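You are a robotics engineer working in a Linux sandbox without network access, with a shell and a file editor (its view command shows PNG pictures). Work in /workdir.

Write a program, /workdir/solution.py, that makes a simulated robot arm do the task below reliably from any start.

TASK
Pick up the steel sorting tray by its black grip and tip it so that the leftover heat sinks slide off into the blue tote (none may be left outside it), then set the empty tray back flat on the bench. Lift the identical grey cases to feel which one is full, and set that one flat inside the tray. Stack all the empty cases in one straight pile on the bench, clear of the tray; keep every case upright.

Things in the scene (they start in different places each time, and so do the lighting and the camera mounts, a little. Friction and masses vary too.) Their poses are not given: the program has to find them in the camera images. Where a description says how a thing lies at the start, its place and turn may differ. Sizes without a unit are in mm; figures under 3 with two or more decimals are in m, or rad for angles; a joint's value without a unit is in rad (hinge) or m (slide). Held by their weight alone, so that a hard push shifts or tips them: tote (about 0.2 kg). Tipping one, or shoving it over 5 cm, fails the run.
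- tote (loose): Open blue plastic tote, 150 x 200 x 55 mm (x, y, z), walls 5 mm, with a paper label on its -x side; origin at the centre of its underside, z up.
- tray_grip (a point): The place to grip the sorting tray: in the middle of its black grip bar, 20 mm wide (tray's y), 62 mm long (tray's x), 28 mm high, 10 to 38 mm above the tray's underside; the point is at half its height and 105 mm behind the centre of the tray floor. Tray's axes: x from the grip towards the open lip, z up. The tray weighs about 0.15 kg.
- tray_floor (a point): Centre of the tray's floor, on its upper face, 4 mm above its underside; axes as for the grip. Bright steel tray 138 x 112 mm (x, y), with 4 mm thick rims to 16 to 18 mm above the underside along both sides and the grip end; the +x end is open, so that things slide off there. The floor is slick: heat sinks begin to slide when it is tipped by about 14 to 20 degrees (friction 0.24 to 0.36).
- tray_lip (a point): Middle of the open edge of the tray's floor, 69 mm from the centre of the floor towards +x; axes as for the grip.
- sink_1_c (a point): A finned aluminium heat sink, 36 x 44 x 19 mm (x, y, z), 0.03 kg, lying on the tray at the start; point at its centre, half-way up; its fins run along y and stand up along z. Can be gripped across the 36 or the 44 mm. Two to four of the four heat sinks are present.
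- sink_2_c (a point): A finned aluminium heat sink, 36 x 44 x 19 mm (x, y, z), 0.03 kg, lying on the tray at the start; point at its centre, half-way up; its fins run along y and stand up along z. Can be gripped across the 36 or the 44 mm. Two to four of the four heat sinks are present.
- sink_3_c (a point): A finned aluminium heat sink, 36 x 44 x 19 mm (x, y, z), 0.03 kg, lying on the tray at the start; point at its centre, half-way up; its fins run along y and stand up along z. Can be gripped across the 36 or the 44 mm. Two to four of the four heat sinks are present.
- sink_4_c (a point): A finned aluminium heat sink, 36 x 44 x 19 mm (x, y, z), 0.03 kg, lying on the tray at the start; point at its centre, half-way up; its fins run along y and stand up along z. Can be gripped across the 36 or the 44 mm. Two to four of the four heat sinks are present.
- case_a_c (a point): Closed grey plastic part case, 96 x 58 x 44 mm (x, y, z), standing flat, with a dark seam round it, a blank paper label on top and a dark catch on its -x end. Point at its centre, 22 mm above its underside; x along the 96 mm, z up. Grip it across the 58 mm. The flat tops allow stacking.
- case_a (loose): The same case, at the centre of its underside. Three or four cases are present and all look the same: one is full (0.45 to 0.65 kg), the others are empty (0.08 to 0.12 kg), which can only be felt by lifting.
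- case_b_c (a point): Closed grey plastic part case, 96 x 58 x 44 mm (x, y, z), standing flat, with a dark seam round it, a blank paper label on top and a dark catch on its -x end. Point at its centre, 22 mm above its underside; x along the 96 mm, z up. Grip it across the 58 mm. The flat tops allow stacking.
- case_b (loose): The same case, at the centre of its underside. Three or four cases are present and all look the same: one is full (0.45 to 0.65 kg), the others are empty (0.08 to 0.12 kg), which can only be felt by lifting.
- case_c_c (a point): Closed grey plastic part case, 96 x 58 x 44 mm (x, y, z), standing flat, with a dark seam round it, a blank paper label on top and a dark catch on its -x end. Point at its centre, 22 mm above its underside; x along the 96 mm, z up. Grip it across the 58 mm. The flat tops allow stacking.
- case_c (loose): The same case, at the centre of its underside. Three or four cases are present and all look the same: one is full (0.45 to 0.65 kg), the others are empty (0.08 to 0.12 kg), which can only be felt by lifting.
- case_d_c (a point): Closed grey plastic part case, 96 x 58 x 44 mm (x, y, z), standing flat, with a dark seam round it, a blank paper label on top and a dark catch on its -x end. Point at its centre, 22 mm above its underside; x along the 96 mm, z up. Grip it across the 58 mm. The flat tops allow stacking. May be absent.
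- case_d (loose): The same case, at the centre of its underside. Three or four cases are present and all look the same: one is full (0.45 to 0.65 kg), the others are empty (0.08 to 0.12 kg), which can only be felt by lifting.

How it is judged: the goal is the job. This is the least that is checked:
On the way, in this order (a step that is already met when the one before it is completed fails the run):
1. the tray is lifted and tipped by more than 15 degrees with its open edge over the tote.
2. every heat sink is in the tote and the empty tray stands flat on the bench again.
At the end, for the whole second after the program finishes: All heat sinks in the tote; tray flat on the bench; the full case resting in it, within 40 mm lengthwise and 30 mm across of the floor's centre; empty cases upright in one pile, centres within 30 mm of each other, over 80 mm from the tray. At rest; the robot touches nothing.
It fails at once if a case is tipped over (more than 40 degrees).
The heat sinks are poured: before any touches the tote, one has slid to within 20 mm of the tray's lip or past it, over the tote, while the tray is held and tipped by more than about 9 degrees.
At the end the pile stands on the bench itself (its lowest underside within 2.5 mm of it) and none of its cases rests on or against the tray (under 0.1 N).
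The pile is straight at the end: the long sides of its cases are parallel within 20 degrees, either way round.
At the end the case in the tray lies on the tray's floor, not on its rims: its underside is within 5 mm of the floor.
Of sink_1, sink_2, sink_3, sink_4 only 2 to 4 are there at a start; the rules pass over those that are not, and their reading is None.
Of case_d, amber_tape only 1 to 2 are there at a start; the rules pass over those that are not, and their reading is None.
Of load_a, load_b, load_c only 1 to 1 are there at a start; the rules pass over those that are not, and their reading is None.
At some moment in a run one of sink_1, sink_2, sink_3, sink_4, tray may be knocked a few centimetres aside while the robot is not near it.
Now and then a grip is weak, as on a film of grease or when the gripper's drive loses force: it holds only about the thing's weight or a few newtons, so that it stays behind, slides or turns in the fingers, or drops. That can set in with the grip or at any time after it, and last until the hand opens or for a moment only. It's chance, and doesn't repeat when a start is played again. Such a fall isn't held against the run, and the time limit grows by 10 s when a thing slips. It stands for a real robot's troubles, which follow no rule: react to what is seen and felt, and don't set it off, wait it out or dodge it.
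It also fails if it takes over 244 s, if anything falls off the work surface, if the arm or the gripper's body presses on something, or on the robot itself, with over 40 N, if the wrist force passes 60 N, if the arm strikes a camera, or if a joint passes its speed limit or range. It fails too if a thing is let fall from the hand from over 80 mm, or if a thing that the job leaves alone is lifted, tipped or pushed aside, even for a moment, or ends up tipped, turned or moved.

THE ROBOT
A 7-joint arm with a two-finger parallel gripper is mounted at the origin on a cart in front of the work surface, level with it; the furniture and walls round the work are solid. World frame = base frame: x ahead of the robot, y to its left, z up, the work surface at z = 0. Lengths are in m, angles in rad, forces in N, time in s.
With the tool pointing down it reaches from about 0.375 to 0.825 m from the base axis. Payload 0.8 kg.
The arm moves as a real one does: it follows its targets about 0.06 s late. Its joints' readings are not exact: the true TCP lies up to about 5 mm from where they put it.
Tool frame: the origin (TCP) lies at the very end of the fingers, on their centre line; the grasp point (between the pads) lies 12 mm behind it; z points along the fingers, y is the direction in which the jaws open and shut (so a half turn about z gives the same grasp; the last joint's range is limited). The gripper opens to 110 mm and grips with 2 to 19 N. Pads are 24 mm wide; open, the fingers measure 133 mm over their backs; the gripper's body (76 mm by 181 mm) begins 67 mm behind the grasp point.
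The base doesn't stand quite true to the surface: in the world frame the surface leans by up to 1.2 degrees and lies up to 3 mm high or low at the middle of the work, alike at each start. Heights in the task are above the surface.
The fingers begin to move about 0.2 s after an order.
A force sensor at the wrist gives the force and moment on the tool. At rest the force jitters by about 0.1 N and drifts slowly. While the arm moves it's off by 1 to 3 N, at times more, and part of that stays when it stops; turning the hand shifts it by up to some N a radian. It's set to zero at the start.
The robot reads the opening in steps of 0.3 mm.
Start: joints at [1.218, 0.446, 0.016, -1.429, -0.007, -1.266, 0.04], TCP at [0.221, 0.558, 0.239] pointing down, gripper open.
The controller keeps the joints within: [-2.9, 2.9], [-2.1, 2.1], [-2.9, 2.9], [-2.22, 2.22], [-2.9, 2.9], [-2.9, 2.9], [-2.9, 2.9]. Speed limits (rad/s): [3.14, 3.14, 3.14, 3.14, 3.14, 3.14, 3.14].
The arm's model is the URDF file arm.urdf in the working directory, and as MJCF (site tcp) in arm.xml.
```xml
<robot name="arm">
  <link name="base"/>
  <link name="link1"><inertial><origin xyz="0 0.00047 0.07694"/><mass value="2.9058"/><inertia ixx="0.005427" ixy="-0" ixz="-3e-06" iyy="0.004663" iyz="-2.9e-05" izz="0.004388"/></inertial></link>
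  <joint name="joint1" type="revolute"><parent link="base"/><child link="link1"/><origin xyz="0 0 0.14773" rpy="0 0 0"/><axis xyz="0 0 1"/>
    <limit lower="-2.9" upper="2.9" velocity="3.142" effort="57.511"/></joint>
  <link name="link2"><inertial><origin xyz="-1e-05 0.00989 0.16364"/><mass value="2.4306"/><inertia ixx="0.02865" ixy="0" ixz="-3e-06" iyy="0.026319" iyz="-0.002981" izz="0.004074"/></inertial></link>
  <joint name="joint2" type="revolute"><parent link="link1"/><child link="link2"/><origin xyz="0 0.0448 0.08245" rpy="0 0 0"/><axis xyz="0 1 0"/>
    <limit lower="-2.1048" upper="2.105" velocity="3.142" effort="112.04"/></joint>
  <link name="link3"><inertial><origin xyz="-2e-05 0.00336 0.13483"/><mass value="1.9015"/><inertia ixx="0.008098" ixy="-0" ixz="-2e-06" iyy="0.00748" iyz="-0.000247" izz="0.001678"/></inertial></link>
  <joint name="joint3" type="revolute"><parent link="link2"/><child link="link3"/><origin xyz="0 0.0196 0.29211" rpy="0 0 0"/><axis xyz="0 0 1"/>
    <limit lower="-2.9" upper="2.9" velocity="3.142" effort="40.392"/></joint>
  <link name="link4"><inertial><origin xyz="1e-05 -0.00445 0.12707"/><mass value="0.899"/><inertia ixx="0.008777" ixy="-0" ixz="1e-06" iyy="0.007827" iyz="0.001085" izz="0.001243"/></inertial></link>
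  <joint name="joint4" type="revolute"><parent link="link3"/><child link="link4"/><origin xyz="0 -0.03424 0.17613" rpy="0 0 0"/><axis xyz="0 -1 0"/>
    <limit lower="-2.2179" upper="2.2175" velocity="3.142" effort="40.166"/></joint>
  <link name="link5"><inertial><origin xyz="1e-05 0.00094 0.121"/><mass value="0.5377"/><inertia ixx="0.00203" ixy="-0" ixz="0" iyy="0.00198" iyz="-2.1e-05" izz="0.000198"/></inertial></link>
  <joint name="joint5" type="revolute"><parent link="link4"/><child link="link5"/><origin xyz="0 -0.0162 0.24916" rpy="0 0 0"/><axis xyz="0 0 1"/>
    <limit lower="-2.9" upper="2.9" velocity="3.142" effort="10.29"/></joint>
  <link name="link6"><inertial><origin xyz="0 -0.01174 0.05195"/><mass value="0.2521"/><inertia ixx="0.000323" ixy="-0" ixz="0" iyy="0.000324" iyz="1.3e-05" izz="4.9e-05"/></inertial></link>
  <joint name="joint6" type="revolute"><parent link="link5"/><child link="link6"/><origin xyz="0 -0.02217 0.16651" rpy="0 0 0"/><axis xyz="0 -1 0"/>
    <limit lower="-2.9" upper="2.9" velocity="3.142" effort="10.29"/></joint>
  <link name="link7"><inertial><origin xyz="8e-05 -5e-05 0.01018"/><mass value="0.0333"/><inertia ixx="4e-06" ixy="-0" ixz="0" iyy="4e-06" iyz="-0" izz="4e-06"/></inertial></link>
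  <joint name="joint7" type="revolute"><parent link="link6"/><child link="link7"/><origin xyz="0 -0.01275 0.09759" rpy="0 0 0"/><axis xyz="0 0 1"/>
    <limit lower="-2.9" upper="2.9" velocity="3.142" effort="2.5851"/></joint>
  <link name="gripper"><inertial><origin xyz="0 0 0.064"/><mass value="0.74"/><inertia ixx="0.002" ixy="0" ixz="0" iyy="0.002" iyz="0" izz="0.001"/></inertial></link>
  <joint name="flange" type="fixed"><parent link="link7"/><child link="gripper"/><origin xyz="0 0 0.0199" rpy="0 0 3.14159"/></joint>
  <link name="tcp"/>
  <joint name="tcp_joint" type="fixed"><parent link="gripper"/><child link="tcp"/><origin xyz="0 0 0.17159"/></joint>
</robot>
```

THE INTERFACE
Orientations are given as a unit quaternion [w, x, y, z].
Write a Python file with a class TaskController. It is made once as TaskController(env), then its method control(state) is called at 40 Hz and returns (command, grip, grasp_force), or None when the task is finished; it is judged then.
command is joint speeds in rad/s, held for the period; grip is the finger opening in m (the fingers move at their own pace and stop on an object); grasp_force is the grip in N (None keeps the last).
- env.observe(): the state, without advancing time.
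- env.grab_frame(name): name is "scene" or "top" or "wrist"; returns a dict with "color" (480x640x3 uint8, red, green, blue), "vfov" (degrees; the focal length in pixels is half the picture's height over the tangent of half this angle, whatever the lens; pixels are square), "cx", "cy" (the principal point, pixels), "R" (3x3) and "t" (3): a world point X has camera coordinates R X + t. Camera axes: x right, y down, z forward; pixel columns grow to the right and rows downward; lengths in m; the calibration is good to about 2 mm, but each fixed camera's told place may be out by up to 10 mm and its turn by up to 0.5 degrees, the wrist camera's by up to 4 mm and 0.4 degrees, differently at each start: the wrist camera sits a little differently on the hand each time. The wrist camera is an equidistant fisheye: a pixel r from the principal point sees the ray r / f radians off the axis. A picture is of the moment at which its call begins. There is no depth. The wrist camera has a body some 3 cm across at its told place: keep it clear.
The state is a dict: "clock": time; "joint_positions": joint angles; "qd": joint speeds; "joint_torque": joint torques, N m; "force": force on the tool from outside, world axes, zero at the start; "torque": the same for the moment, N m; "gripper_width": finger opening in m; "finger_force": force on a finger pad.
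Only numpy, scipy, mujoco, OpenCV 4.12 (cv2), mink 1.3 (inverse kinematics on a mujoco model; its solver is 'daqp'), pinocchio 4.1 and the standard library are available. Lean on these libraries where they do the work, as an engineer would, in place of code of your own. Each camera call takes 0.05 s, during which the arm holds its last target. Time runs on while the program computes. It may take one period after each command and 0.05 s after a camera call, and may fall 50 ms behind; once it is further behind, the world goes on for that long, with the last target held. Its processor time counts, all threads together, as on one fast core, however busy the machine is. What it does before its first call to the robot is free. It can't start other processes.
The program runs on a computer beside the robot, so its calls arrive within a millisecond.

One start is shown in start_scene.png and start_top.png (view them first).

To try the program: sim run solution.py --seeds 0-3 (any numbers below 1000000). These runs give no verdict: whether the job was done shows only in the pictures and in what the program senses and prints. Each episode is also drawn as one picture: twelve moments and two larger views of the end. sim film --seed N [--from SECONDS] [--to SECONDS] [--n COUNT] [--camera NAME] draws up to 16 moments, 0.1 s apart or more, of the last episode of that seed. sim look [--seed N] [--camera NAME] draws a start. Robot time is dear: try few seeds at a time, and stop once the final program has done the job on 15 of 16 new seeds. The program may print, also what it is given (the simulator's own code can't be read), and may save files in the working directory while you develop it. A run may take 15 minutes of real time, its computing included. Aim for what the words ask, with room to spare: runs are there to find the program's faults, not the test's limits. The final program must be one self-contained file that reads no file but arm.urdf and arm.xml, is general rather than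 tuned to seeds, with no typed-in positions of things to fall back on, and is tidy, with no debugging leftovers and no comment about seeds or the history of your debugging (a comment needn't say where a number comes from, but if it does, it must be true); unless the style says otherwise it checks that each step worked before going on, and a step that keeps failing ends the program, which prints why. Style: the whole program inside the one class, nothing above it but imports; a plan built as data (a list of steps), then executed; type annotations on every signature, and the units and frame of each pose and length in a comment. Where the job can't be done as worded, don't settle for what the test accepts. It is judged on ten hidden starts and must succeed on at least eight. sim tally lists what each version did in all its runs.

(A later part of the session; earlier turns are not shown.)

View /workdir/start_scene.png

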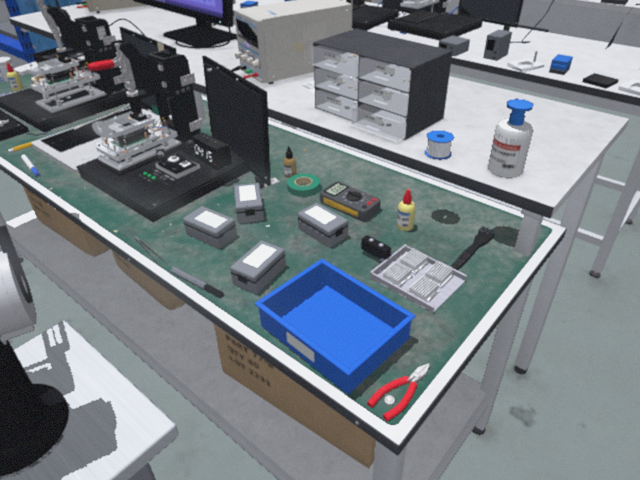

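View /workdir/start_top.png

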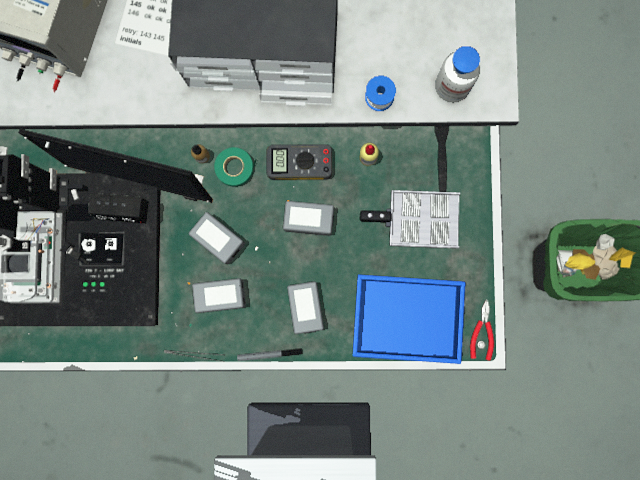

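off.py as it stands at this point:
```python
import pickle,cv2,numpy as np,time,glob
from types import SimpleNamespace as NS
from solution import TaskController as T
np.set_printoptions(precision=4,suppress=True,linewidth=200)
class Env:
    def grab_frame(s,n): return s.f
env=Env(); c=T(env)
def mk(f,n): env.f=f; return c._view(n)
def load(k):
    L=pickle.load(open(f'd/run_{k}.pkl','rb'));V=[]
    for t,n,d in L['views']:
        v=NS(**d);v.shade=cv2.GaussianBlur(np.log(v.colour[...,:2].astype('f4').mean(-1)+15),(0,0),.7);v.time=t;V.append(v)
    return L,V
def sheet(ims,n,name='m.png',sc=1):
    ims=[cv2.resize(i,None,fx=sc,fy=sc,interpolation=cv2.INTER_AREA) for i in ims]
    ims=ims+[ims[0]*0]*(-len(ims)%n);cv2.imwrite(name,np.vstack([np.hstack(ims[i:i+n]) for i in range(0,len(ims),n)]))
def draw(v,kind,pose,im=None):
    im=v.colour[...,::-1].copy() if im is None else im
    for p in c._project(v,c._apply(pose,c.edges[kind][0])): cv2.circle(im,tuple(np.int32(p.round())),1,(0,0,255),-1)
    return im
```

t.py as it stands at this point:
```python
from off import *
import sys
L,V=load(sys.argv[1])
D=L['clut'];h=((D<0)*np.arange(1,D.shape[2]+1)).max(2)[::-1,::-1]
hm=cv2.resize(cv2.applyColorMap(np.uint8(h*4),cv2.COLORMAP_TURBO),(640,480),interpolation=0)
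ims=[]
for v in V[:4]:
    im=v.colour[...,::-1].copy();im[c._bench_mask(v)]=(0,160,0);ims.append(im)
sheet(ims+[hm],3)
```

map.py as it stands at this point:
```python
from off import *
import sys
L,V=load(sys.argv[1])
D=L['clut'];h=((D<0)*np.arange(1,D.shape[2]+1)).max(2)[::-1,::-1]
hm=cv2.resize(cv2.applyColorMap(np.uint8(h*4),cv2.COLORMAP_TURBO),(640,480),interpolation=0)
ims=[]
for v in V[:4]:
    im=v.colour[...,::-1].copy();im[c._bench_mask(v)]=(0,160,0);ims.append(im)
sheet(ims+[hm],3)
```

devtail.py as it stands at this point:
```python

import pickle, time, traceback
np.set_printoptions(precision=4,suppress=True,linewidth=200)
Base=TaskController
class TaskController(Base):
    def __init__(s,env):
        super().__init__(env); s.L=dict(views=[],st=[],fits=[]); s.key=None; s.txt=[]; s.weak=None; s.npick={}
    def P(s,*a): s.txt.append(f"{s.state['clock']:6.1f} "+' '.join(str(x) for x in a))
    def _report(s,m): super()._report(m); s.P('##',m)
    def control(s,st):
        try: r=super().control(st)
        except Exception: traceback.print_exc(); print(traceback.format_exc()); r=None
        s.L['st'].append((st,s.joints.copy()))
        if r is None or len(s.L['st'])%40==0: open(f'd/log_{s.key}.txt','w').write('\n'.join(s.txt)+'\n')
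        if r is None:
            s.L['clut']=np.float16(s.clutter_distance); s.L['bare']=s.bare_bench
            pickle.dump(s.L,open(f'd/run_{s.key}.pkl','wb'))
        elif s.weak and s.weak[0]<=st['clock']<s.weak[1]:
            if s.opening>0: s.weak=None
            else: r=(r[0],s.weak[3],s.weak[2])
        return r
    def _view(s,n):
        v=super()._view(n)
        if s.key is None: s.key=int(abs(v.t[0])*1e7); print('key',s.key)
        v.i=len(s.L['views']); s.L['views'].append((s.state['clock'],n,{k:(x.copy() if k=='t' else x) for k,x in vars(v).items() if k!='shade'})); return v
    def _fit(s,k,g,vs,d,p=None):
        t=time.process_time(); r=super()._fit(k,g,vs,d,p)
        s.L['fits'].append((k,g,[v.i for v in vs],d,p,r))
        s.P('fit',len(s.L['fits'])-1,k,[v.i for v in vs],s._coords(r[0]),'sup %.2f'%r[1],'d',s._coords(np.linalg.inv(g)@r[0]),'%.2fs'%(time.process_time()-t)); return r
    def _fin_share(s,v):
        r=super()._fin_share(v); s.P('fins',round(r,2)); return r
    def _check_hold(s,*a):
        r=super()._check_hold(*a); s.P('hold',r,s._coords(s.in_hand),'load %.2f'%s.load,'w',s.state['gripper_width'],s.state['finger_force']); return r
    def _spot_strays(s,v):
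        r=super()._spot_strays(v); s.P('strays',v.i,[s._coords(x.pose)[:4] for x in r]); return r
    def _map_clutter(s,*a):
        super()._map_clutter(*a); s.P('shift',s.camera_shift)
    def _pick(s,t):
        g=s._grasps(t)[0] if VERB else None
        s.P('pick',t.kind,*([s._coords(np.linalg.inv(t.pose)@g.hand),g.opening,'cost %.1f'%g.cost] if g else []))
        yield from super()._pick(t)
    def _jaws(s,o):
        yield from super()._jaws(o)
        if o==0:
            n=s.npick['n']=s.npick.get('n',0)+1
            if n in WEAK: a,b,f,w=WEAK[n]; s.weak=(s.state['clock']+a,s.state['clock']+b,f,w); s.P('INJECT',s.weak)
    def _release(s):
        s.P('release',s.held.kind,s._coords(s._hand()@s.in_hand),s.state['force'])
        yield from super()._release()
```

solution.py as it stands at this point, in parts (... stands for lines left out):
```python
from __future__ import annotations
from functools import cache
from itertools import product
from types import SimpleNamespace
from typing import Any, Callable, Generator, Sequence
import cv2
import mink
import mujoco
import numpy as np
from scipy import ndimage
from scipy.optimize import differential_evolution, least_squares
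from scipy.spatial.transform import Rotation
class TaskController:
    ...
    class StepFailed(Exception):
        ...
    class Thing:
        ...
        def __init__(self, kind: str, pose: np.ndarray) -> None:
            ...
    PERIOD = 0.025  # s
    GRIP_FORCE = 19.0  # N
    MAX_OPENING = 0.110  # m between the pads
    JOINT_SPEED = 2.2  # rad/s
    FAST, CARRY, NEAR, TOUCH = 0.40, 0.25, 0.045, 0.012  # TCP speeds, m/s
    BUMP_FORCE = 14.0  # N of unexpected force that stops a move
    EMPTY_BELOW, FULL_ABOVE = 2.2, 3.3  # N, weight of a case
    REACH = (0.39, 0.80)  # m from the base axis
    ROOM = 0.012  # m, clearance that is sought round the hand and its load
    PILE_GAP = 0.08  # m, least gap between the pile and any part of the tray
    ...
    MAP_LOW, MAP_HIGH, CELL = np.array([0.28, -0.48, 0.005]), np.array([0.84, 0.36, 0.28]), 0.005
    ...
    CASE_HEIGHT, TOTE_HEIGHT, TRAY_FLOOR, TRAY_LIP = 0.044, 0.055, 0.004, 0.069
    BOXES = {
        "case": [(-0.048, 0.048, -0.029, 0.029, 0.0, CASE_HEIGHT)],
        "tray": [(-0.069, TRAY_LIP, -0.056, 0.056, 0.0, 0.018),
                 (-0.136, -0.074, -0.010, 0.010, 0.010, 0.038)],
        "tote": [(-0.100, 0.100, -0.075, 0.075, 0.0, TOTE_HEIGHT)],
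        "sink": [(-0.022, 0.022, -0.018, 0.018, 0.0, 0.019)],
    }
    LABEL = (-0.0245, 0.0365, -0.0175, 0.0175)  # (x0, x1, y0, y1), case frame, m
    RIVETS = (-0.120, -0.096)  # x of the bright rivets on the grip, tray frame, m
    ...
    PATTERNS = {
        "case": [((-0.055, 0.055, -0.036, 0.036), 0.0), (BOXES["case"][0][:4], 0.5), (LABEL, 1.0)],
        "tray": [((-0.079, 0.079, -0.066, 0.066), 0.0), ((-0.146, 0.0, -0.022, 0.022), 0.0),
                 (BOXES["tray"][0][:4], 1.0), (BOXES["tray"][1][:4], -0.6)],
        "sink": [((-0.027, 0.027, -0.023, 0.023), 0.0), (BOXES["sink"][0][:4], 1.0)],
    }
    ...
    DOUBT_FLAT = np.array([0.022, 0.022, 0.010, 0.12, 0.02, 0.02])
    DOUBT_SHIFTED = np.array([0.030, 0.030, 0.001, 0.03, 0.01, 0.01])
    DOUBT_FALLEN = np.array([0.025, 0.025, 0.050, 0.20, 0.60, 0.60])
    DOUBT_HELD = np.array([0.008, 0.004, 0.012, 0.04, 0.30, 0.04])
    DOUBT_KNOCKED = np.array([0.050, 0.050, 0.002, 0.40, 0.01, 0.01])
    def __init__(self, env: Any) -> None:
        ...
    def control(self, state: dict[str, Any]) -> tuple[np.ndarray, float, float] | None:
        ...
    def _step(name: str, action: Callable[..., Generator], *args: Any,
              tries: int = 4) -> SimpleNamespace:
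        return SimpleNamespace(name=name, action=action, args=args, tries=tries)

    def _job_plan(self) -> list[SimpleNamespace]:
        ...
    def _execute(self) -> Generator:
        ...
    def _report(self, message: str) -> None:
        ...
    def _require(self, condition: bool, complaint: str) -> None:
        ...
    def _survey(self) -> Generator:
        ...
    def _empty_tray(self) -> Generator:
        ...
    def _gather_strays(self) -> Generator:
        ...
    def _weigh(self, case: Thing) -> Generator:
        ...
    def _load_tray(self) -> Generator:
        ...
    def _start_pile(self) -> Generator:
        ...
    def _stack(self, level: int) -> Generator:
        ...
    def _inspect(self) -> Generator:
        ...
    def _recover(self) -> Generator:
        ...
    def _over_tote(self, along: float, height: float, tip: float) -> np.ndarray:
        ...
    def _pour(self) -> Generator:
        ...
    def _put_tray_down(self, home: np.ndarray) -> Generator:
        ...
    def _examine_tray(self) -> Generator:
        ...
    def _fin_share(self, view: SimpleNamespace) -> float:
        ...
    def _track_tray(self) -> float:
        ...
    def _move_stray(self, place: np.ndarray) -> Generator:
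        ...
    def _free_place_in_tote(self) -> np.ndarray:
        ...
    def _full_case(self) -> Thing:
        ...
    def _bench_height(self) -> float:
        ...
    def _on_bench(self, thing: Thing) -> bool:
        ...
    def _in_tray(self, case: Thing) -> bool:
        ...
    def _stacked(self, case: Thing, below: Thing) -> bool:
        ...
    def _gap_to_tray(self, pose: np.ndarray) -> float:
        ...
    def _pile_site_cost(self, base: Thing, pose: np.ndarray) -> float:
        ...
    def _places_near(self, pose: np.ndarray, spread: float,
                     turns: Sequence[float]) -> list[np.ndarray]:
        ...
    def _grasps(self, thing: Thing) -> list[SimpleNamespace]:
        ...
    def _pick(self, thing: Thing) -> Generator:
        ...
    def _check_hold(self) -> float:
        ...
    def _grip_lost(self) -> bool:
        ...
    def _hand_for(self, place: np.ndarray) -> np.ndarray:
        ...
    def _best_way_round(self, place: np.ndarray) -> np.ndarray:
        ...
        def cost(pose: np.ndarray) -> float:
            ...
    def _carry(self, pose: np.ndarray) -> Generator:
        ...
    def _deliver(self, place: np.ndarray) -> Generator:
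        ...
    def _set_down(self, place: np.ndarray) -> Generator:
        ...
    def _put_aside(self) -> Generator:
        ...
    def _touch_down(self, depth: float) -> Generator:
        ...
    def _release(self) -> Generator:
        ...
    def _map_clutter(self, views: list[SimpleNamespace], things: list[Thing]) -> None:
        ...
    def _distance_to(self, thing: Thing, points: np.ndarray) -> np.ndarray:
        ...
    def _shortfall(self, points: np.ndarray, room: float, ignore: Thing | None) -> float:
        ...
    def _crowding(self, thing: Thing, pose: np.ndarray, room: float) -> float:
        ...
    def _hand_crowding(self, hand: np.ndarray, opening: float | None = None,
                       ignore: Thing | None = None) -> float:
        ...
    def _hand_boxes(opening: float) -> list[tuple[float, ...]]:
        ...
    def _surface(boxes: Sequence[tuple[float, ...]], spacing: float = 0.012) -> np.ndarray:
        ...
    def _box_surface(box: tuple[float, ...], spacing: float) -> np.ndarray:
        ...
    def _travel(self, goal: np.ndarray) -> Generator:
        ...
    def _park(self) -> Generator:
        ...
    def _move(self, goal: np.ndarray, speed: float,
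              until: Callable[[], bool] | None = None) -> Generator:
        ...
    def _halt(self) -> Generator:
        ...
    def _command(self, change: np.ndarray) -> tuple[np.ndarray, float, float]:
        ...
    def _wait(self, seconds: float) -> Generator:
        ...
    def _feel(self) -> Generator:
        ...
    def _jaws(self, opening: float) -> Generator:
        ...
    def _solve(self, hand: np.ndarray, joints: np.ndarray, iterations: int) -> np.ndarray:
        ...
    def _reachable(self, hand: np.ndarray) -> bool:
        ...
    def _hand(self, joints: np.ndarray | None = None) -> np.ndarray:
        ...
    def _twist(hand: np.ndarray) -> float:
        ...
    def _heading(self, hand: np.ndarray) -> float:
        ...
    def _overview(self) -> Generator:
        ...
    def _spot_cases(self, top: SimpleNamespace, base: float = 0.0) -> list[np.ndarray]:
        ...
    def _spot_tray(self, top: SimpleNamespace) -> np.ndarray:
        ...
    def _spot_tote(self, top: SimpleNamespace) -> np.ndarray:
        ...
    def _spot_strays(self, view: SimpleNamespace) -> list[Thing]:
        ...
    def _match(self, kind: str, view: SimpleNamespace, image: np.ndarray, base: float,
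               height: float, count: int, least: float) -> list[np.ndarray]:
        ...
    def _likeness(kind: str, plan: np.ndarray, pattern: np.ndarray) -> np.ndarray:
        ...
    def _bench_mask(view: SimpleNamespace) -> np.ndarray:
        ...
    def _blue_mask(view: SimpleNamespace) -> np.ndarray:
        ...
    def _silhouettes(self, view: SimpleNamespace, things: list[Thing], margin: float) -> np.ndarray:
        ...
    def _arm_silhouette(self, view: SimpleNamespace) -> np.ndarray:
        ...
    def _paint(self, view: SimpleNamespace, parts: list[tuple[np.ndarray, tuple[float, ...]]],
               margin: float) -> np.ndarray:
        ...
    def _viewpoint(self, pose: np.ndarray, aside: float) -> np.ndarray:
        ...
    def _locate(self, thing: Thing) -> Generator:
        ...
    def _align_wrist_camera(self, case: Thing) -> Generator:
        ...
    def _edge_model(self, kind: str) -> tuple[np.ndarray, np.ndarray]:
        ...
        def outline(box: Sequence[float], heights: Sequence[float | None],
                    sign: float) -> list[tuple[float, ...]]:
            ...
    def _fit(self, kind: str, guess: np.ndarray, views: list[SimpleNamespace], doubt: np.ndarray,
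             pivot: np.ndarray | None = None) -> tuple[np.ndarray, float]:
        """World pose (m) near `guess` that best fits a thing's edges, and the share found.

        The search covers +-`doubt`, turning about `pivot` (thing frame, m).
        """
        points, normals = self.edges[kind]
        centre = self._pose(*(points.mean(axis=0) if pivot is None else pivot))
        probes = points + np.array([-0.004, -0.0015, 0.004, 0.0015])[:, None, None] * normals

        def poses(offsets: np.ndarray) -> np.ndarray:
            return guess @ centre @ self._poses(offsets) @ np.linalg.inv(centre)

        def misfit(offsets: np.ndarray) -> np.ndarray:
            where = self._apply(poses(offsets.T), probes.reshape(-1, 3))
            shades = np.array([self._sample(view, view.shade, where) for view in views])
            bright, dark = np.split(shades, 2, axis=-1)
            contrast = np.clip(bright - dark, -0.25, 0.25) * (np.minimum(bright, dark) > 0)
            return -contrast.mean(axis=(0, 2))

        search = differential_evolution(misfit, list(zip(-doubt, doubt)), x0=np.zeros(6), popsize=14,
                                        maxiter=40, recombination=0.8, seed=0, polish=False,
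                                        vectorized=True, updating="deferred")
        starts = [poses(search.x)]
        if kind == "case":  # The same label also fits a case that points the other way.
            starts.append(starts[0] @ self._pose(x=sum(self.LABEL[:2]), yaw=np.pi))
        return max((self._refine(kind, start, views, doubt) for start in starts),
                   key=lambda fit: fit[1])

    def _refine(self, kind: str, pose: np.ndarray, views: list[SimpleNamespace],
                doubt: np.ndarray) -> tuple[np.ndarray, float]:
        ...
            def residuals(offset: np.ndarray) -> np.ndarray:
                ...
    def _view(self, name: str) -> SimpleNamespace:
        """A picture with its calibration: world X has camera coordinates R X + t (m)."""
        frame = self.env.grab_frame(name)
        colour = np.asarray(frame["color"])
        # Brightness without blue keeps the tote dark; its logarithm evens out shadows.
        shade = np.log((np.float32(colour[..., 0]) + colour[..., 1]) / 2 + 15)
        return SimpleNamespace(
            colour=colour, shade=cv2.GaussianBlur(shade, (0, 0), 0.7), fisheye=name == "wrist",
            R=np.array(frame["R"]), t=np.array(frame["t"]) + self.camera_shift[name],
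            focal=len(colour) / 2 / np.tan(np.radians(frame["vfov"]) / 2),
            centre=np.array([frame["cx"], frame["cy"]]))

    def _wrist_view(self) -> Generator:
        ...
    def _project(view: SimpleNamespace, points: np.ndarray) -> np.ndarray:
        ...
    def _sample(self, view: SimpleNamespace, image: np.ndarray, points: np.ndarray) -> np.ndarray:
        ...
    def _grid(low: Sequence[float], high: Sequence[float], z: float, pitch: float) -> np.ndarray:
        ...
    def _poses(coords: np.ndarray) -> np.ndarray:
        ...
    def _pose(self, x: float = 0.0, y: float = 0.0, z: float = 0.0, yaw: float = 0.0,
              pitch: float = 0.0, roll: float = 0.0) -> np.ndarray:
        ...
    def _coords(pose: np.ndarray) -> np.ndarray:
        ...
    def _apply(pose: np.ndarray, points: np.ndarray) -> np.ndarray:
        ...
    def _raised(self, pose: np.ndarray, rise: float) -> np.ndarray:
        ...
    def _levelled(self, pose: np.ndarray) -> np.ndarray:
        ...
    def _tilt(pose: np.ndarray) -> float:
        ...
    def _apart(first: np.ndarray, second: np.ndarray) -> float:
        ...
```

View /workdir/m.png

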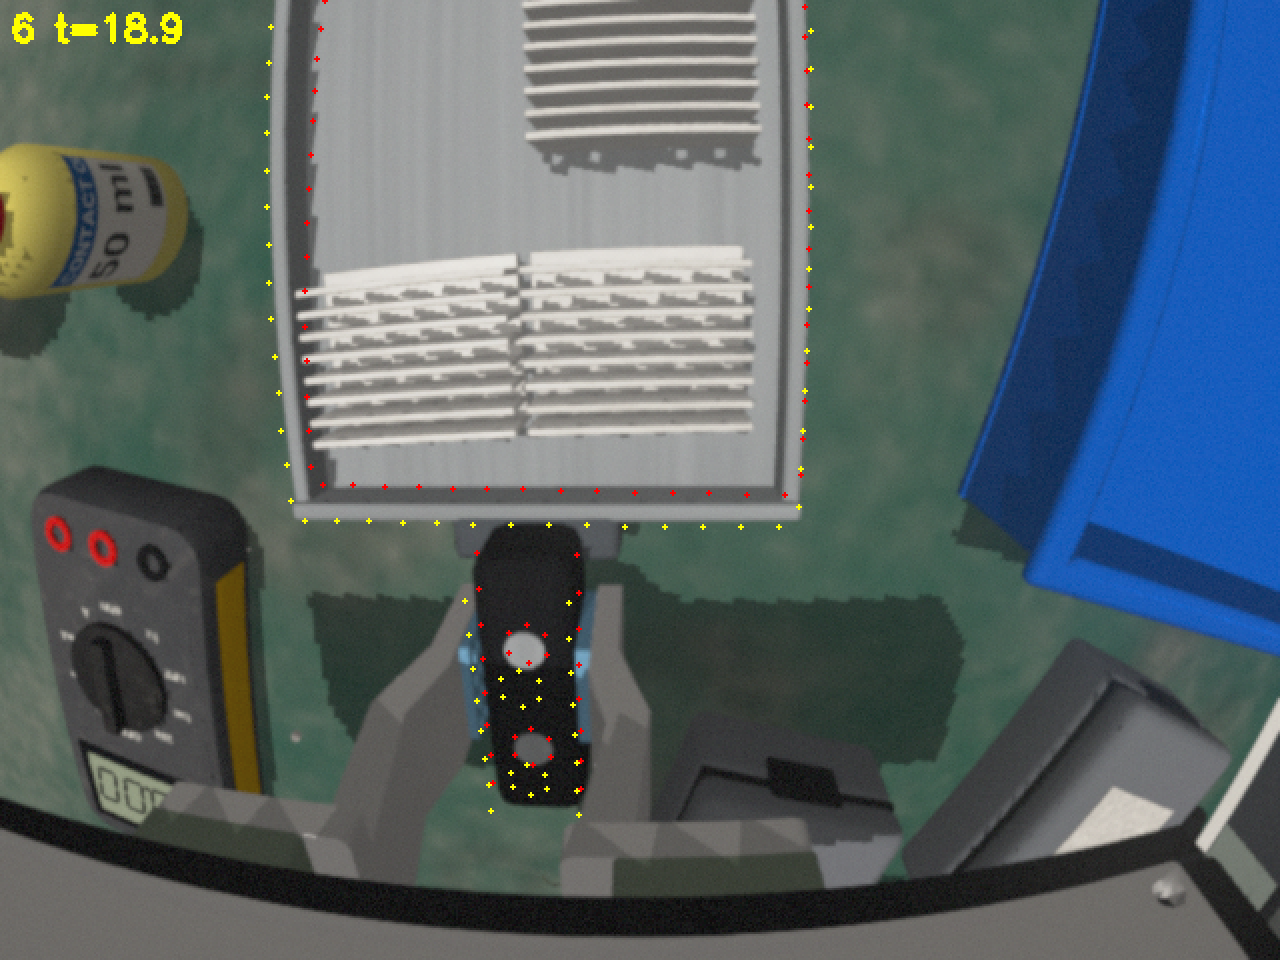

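```bash
cd /workdir; cat > ed.py <<'E'
s=open('solution.py').read()
def R(a,b):
    global s
    assert s.count(a)==1,(s.count(a),a)
    s=s.replace(a,b); open('solution.py','w').write(s)
def B(a,b,new):
    "replace from start of a up to start of b"
    global s
    assert s.count(a)==1,a
    i=s.index(a);j=s.index(b,i+1);s=s[:i]+new+s[j:]; open('solution.py','w').write(s)
E
python - <<'E'
from ed import *
B('''            shades = np.array([self._sample(view, view.shade, where)''','''        search = diff''','''            bright, dark = np.split(np.array([self._sample(v, v.shade, where) for v in views]), 2, -1)
            inner, outer = np.split(np.array([self._sample(v, v.tint, where) for v in views]), 2, -1)
            contrast = np.clip(bright - dark, -0.2, 0.2) + np.minimum(np.abs(inner - outer), 0.15)
            return -(contrast * (np.minimum(bright, dark) > 0)).mean(axis=(0, 2))

''')
R('''        starts = [poses(search.x)]''','''        starts = [poses(search.x), guess]''')
R('''        return SimpleNamespace(
            colour=colour, shade=cv2.GaussianBlur(shade, (0, 0), 0.7), fisheye=name == "wrist",
''','''        tint = np.log((np.float32(colour[..., 1]) + 15) / (np.float32(colour[..., 0]) + 15))
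        return SimpleNamespace(
            colour=colour, shade=cv2.GaussianBlur(shade, (0, 0), 0.7),
            tint=cv2.GaussianBlur(tint, (0, 0), 1.0), fisheye=name == "wrist",
''')
E
sed -i "s/;v.time=t;/;v.time=t;q=v.colour.astype('f4')+15;v.tint=cv2.GaussianBlur(np.log(q[...,1]\/q[...,0]),(0,0),1);/" off.py; sed -i "s/if k!='shade'/if k not in('shade','tint')/" devtail.py
cat > t.py <<'E'
from off import *
from scipy.optimize import least_squares
D=[]
for key,idx in ((554151,(4,5,6,7,16,22,23,25)),(581139,(5,6))):
    L,V=load(key)
    for i in idx:
        k,g,vs,d,p,r=L['fits'][i]; D.append((g,[V[j] for j in vs],d,p))
for riv in ((-.120,-.096),(-.118,-.094),(-.117,-.093),(-.116,-.092)):
    c.RIVETS=riv;c.edges['tray']=c._edge_model('tray');print(riv)
    for g,vs,d,p in D:
        P,s=c._fit('tray',g,vs,d,p);print('  ',c._coords(np.linalg.inv(g)@P),round(s,2))
E
python t.py
```

```text
(-0.12, -0.096)
   [-0.0039  0.0016 -0.006  -0.0034 -0.0011 -0.0278] 0.8
   [-0.0002 -0.0001 -0.0004  0.0084  0.0072  0.0319] 0.59
   [-0.0006 -0.0012 -0.0035 -0.0043  0.018   0.0099] 0.51
   [0.0002 0.0011 0.0008 0.0003 0.0048 0.0013] 0.6
   [-0.0054  0.0038 -0.0094  0.0162 -0.1545 -0.0213] 0.79
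   [ 0.002  -0.0001 -0.0057  0.0185 -0.1581 -0.0212] 0.8
   [-0.0003 -0.0001 -0.0004  0.0036  0.0031  0.0139] 0.58
   [-0.0001 -0.      0.0003  0.002  -0.0037 -0.01  ] 0.59
   [-0.0011  0.0015 -0.0066  0.0247 -0.0018 -0.0271] 0.79
   [ 0.0075  0.0002 -0.0025  0.0087  0.0075  0.0176] 0.64
(-0.118, -0.094)
   [-0.0039  0.0016 -0.0061 -0.003  -0.0008 -0.0274] 0.82
   [-0.0003 -0.0001 -0.0004  0.0084  0.0072  0.03  ] 0.59
   [-0.0006 -0.0012 -0.0034 -0.0041  0.0131  0.0054] 0.51
   [-0.0073  0.001   0.0007  0.0006  0.0042  0.003 ] 0.61
   [-0.0054  0.0038 -0.0095  0.0167 -0.1609 -0.021 ] 0.81
   [ 0.0021 -0.0001 -0.006   0.0186 -0.1623 -0.0232] 0.84
   [-0.0004 -0.0001 -0.0003  0.0033  0.0017  0.013 ] 0.59
   [-0.0078 -0.0001  0.0002 -0.     -0.0076 -0.0039] 0.59
   [-0.001   0.0015 -0.0068  0.0243 -0.0021 -0.0317] 0.83
   [ 0.      0.0001 -0.0026  0.0071  0.0026  0.0231] 0.57
(-0.117, -0.093)
   [-0.0038  0.0016 -0.0062 -0.0034 -0.0018 -0.0281] 0.83
   [-0.0003 -0.0001 -0.0004  0.0087  0.0054  0.0287] 0.57
   [-0.0006 -0.0012 -0.0034 -0.0039  0.0118  0.0034] 0.52
   [-0.0073  0.0011  0.0008  0.0001  0.0031  0.0039] 0.57
   [-0.0053  0.0037 -0.0097  0.0172 -0.1682 -0.0238] 0.79
   [ 0.0021 -0.0001 -0.0061  0.0186 -0.162  -0.0239] 0.83
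   [-0.0003 -0.0001 -0.0003  0.0038  0.0028  0.0105] 0.6
   [-0.0078 -0.0001  0.0001 -0.     -0.0066 -0.0037] 0.58
   [-0.001   0.0015 -0.0068  0.0243 -0.0003 -0.0314] 0.83
   [-0.      0.0001 -0.0025  0.007   0.0005  0.0214] 0.58
(-0.116, -0.092)
   [-0.0038  0.0016 -0.0062 -0.0035 -0.0012 -0.0287] 0.83
   [-0.0003 -0.0001 -0.0003  0.0085  0.0045  0.028 ] 0.58
   [-0.0004 -0.0012 -0.0034 -0.0041  0.012   0.0056] 0.52
   [-0.0073  0.001   0.0007  0.0001  0.0043  0.0059] 0.58
   [-0.0053  0.0038 -0.0097  0.0169 -0.1668 -0.0239] 0.81
   [ 0.0022 -0.0001 -0.0062  0.0188 -0.1663 -0.0239] 0.83
   [-0.0003 -0.0001 -0.0003  0.0041  0.0027  0.0129] 0.57
   [-0.0078 -0.0001  0.0001  0.0003 -0.0074 -0.0024] 0.58
   [-0.001   0.0015 -0.0069  0.0242 -0.0005 -0.0334] 0.81
   [ 0.      0.0001 -0.0026  0.007  -0.0006  0.0235] 0.58
```

```bash
cd /workdir; cat > t.py <<'E'
from off import *
from scipy.optimize import least_squares
P,N=c.edges['tray'];k=P[:,2]<.02;c.edges['tray']=(P[k],N[k])
log,fr=pickle.load(open('d/probe_554151.pkl','rb'))
D=[(c._pose(.6369,-.1883,-.0055,-1.3987),mk(fr[i][1]['wrist'],'wrist')) for i in (2,4,5,7)]
for key,idx in ((554151,(4,5)),(581139,(5,6))):
    L,V=load(key)
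    for i in idx:
        k,g,vs,d,p,r=L['fits'][i]; D+=[(r[0] if len(vs)>1 else g,V[j]) for j in vs]
ims=[]
for g,v in D:
    P,s=c._refine('tray',g,[v],c.DOUBT_FLAT)
    gr=c._grid((-.145,-.025),(-.055,.025),.038,.0002)
    im=cv2.remap(v.colour,np.float32(c._project(v,c._apply(P,gr))),None,1)[...,::-1].copy()
    print(c._apply(np.linalg.inv(P),-v.R.T@v.t),s)
    im[200,::2]=(0,0,255);im[[45,355],::4]=(0,255,255);im[[140,260],::4]=(0,255,0);im[::4,[75,125,175]]=(0,255,255);ims.append(im)
sheet(ims,5)
E
python t.py
```

View /workdir/m.png

```text
[-0.2418 -0.0419  0.3553] 0.967741935483871
[-0.2155  0.0561  0.2875] 0.9516129032258065
[ 0.0521 -0.0508  0.3166] 0.9838709677419355
[ 0.0569 -0.2218  0.3528] 0.967741935483871
[-0.0495  0.0309  0.2889] 1.0
[0.0157 0.003  0.2881] 0.967741935483871
[-0.0177 -0.0211  0.1614] 0.6612903225806451
[-0.0483  0.0298  0.2896] 1.0
[0.0171 0.0006 0.2883] 1.0
[-0.0166 -0.0249  0.1637] 0.6612903225806451
```

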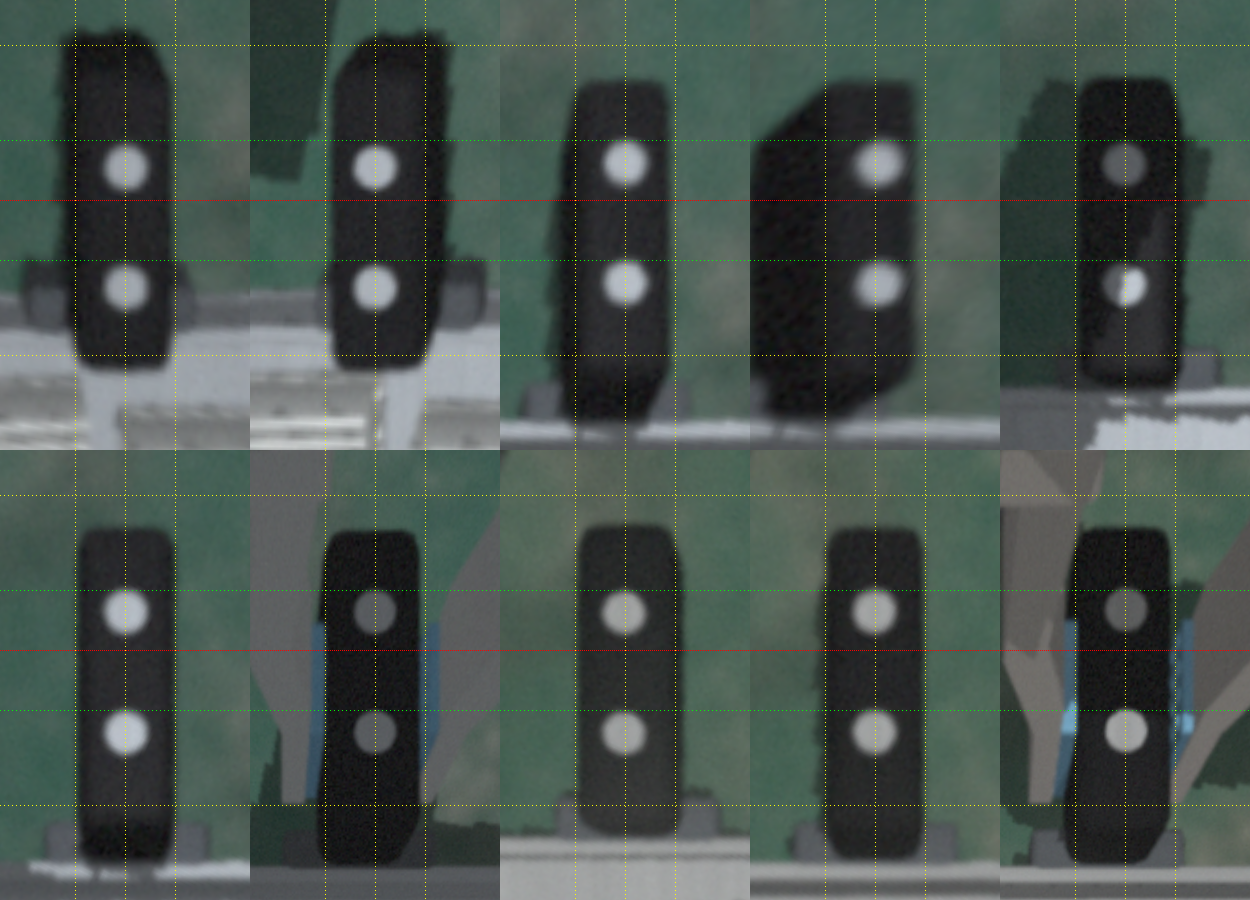

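```bash
cd /workdir; python - <<'E'
from ed import *
R("(-0.120, -0.096)","(-0.1123, -0.0882)")
R("(-0.136, -0.074, -0.010","(-0.131, -0.070, -0.010")
R("(-0.146, 0.0,","(-0.141, 0.0,")
R("(-0.13, -0.006)","(-0.125, -0.006)")
R("(-0.098, 0.023)","(-0.101, 0.023)")
R('''            clear = ndimage.binary_closing(clear, iterations=2).astype(np.uint8)
''','''            # Drop specks, then grow the rest by about the error of the calibration.
            clear = cv2.erode(cv2.dilate(np.uint8(clear), None), None, iterations=3 + view.fisheye)
''')
E
(cat solution.py; echo "WEAK={};VERB=1"; cat devtail.py exp.py) > dev.py; sim run dev.py --seeds 1; cat d/log_581139.txt; python map.py 581139
```

View /workdir/m.png

```text
seed 1: ran (58.3 s, 6.2 s of it while the program computed)
  peaks (forces smoothed over 0.04 s; joint_speed as a share of its limit): {'wrist_N': 3.17, 'joint_speed': 0.69}
  printed:
    key 581139
    [ 10.6 s] found the tray, the tote and 4 cases
    [ 56.9 s] job done
seed 1 drawn, picture: /workdir/pics/film_6_1.png
1 run
  10.6 fit 0 case [5] [ 0.5411  0.01   -0.0062  1.483  -0.0062  0.0161] sup 0.89 d [-0.0124 -0.0022 -0.0062 -0.0005 -0.0062  0.0161] 0.13s
  10.6 fit 1 case [6] [ 0.5436  0.0145 -0.0061  1.4857  0.0208 -0.0095] sup 1.00 d [-0.0077 -0.0043 -0.0061  0.0022  0.0208 -0.0095] 0.11s
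  10.6 fit 2 case [7] [ 0.5478  0.0152 -0.0052  1.475   0.0036  0.0193] sup 0.97 d [-0.0066 -0.0084 -0.0052 -0.0085  0.0036  0.0193] 0.11s
  10.6 fit 3 case [5, 6, 7] [ 0.5462  0.0114 -0.0062  1.4804  0.0053 -0.0049] sup 0.96 d [-0.0028 -0.0028 -0.0002 -0.0055 -0.0155  0.0047] 0.20s
  10.6 fit 4 case [1] [ 0.5534  0.0131 -0.0049  1.4725 -0.0219 -0.015 ] sup 0.84 d [ 0.0023 -0.007   0.0014 -0.008  -0.0271 -0.0101] 0.10s
  10.6 shift {'top': array([-0.0109,  0.0064, -0.0003]), 'scene': array([0., 0., 0.]), 'wrist': array([-0.0038,  0.0026,  0.0008])}
  10.6 ## found the tray, the tote and 4 cases
  14.4 fit 5 tray [8, 9] [ 0.6325 -0.1647 -0.0064 -1.3719  0.0036 -0.026 ] sup 0.94 d [-0.0011  0.0015 -0.0064  0.0244  0.0036 -0.026 ] 0.21s
  14.4 fins 1.0
  14.4 fins 1.0
  14.4 pick tray [-0.101  -0.0003  0.0106 -0.0001 -0.0036  0.026 ] 0.048 cost 8.6
  19.3 fit 6 tray [10] [ 0.6329 -0.1649  0.012  -1.3656  0.0075 -0.0115] sup 0.67 d [ 0.0001 -0.0001 -0.0006  0.0063  0.0044  0.0129] 0.22s
  19.3 hold 0.001602534744332704 [ 0.1011 -0.0002 -0.0116  0.0062  0.0081 -0.0131] load 2.25 w 0.020128 18.751148879528046
  28.8 fit 7 tray [11] [ 0.6335 -0.164   0.0106 -1.3743  0.032   0.0199] sup 0.66 d [-0.0009  0.0002 -0.0034 -0.0025  0.0326  0.0185] 0.21s
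  28.8 hold 0.0067179953253446514 [ 0.1002 -0.     -0.015   0.0033  0.0407  0.0054] load 2.25 w 0.019856 19.000031054019928
  37.5 rest -1.3239650046507092 -1.2229165240806397 [ 0.0597  0.0338 -0.0177]
  37.5 fit 8 tray [12] [ 0.6343 -0.1652 -0.0046 -1.3715 -0.0021  0.0052] sup 0.68 d [-0.      0.     -0.      0.0002 -0.0005  0.0013] 0.18s
  37.5 hold 0.00013867991125843422 [ 0.1002  0.     -0.015   0.0035  0.0402  0.0067] load 2.25 w 0.019856 18.99988979101181
  39.2 fit 9 tray [13] [ 0.6341 -0.1652 -0.0051 -1.3723 -0.0012  0.0041] sup 0.66 d [-0.     -0.0001 -0.     -0.0005  0.0008 -0.0007] 0.16s
  39.2 hold 0.0001366060666245037 [ 0.1001 -0.     -0.0151  0.003   0.041   0.006 ] load 2.25 w 0.019856 2.0000194385647774
  41.1 fit 10 tray [14] [ 0.6342 -0.1652 -0.0051 -1.3718 -0.0021  0.0034] sup 0.67 d [ 0.     -0.0001  0.      0.0004 -0.0009 -0.0008] 0.13s
  41.1 fit 11 tray [15] [ 0.634  -0.1653 -0.0062 -1.37   -0.0058 -0.0159] sup 0.70 d [ 0.0001 -0.0003 -0.0011  0.0022 -0.0045 -0.02  ] 0.12s
  41.1 fit 12 tray [16] [ 0.634  -0.1652 -0.0039 -1.3687 -0.0388 -0.0167] sup 0.67 d [ 0.0001 -0.0002  0.0012  0.0037 -0.0375 -0.0209] 0.12s
  41.1 fit 13 tray [17] [ 0.634  -0.1649  0.0007 -1.3672 -0.1058 -0.0146] sup 0.63 d [-0.0003 -0.0001  0.0058  0.0054 -0.1045 -0.0188] 0.14s
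  41.1 fit 14 tray [18] [ 0.634  -0.1643  0.0038 -1.3651 -0.1515 -0.0174] sup 0.67 d [-0.0008  0.      0.0089  0.0077 -0.1501 -0.0216] 0.13s
  41.1 fit 15 tray [19] [ 0.634  -0.1643  0.0043 -1.3647 -0.1586 -0.0173] sup 0.62 d [-0.0009  0.      0.0094  0.0081 -0.1573 -0.0215] 0.12s
  41.1 fit 16 tray [20] [ 0.634  -0.1642  0.0043 -1.3652 -0.1592 -0.0159] sup 0.64 d [-0.0009  0.      0.0094  0.0076 -0.1579 -0.0201] 0.10s
  41.1 fit 17 tray [21] [ 0.634  -0.1641  0.0039 -1.3666 -0.1533 -0.0095] sup 0.63 d [-0.001   0.      0.009   0.0062 -0.152  -0.0137] 0.12s
  41.1 fit 18 tray [22] [ 0.634  -0.1643  0.0044 -1.3654 -0.1586 -0.0159] sup 0.67 d [-0.0009  0.      0.0095  0.0075 -0.1573 -0.0201] 0.14s
  41.1 fit 19 tray [23] [ 0.634  -0.1641  0.004  -1.367  -0.1553 -0.0088] sup 0.63 d [-0.001   0.      0.0091  0.0059 -0.1539 -0.013 ] 0.13s
  41.1 release tray [ 0.6342 -0.1651 -0.0051 -1.3722 -0.0013  0.0042] [-0.5452  0.6598  0.1591]
  43.1 pick tray [-0.101  0.     0.011 -0.     0.    -0.   ] 0.048 cost 13.5
  46.7 fit 20 tray [24] [ 0.6344 -0.1644  0.0235 -1.3617 -0.1541 -0.0171] sup 0.62 d [ 0.0002 -0.0002  0.0004  0.0055  0.0018 -0.0093] 0.18s
  46.7 hold 0.00022682513851859237 [ 0.1012 -0.0002 -0.0106  0.0055  0.0018 -0.0093] load 1.23 w 0.019856 18.860974609851837
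  47.8 fit 21 tray [25] [ 0.6332 -0.1663  0.0149 -1.3748 -0.0026  0.0038] sup 0.64 d [ 0.     -0.      0.     -0.0008 -0.0019  0.0013] 0.19s
  47.8 hold 0.00024758023911174154 [ 0.1012 -0.0002 -0.0105  0.0047 -0.0001 -0.008 ] load 1.23 w 0.019856 18.861110508441925
  51.1 rest -1.2209149064180953 -0.26511571572712495 [-0.0558  0.0522 -0.0235]
  51.1 fit 22 tray [26] [ 0.6339 -0.1651 -0.0048 -1.3733  0.0082  0.0042] sup 0.66 d [ 0.0001 -0.0001  0.0002 -0.0015 -0.0026  0.0013] 0.15s
  51.1 hold 0.00015223122009359012 [ 0.1013 -0.0003 -0.0103  0.0032 -0.0027 -0.0067] load 1.23 w 0.019856 18.86825144290924
  52.7 fit 23 tray [27] [ 0.6336 -0.1653 -0.0063 -1.3728 -0.0024 -0.0212] sup 0.70 d [ 0.     -0.0006 -0.0016  0.0004 -0.0104 -0.0259] 0.15s
  52.7 hold 0.0037905502807547946 [ 0.1013 -0.0009 -0.012   0.0037 -0.0131 -0.0325] load 1.23 w 0.020672 2.000909596681595
  54.7 fit 24 tray [28] [ 0.6336 -0.1653 -0.0063 -1.373  -0.0013 -0.0202] sup 0.69 d [ 0.     -0.     -0.     -0.0003  0.0011  0.001 ] 0.13s
  54.7 fit 25 tray [29] [ 0.6336 -0.1653 -0.0064 -1.3738 -0.0031 -0.0141] sup 0.70 d [ 0.     -0.     -0.0001 -0.001  -0.0006  0.0071] 0.14s
  54.7 fit 26 tray [30] [ 0.6337 -0.1653 -0.0046 -1.3718 -0.0287 -0.0157] sup 0.64 d [ 0.     -0.      0.0017  0.0004 -0.0263  0.0055] 0.14s
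  54.7 fit 27 tray [31] [ 0.6337 -0.1651 -0.0004 -1.371  -0.0904 -0.0165] sup 0.66 d [-0.0002 -0.      0.0059 -0.0001 -0.088   0.0048] 0.13s
  54.7 fit 28 tray [32] [ 0.6336 -0.1643  0.004  -1.369  -0.1557 -0.0154] sup 0.66 d [-0.0009 -0.      0.0103  0.0005 -0.1534  0.006 ] 0.13s
  54.7 fit 29 tray [33] [ 0.6336 -0.1642  0.0044 -1.369  -0.1614 -0.0169] sup 0.66 d [-0.001  -0.      0.0107  0.0004 -0.159   0.0045] 0.16s
  54.7 fit 30 tray [34] [ 0.6337 -0.1643  0.0043 -1.3689 -0.1586 -0.0167] sup 0.67 d [-0.0009 -0.      0.0106  0.0005 -0.1563  0.0048] 0.14s
  54.7 fit 31 tray [35] [ 0.6337 -0.1643  0.0043 -1.3685 -0.1585 -0.0162] sup 0.64 d [-0.0009  0.      0.0106  0.0009 -0.1561  0.0052] 0.14s
  54.7 fit 32 tray [36] [ 0.6336 -0.1643  0.0042 -1.3694 -0.1597 -0.0158] sup 0.62 d [-0.001  -0.      0.0105  0.     -0.1573  0.0057] 0.16s
  54.7 fit 33 tray [37] [ 0.6337 -0.1643  0.0042 -1.3687 -0.1584 -0.0167] sup 0.66 d [-0.001   0.      0.0105  0.0007 -0.156   0.0047] 0.15s
  54.7 release tray [ 0.6336 -0.1653 -0.0063 -1.3728 -0.0024 -0.0212] [-0.7034  0.7191  0.3651]
  56.9 ## job done
```

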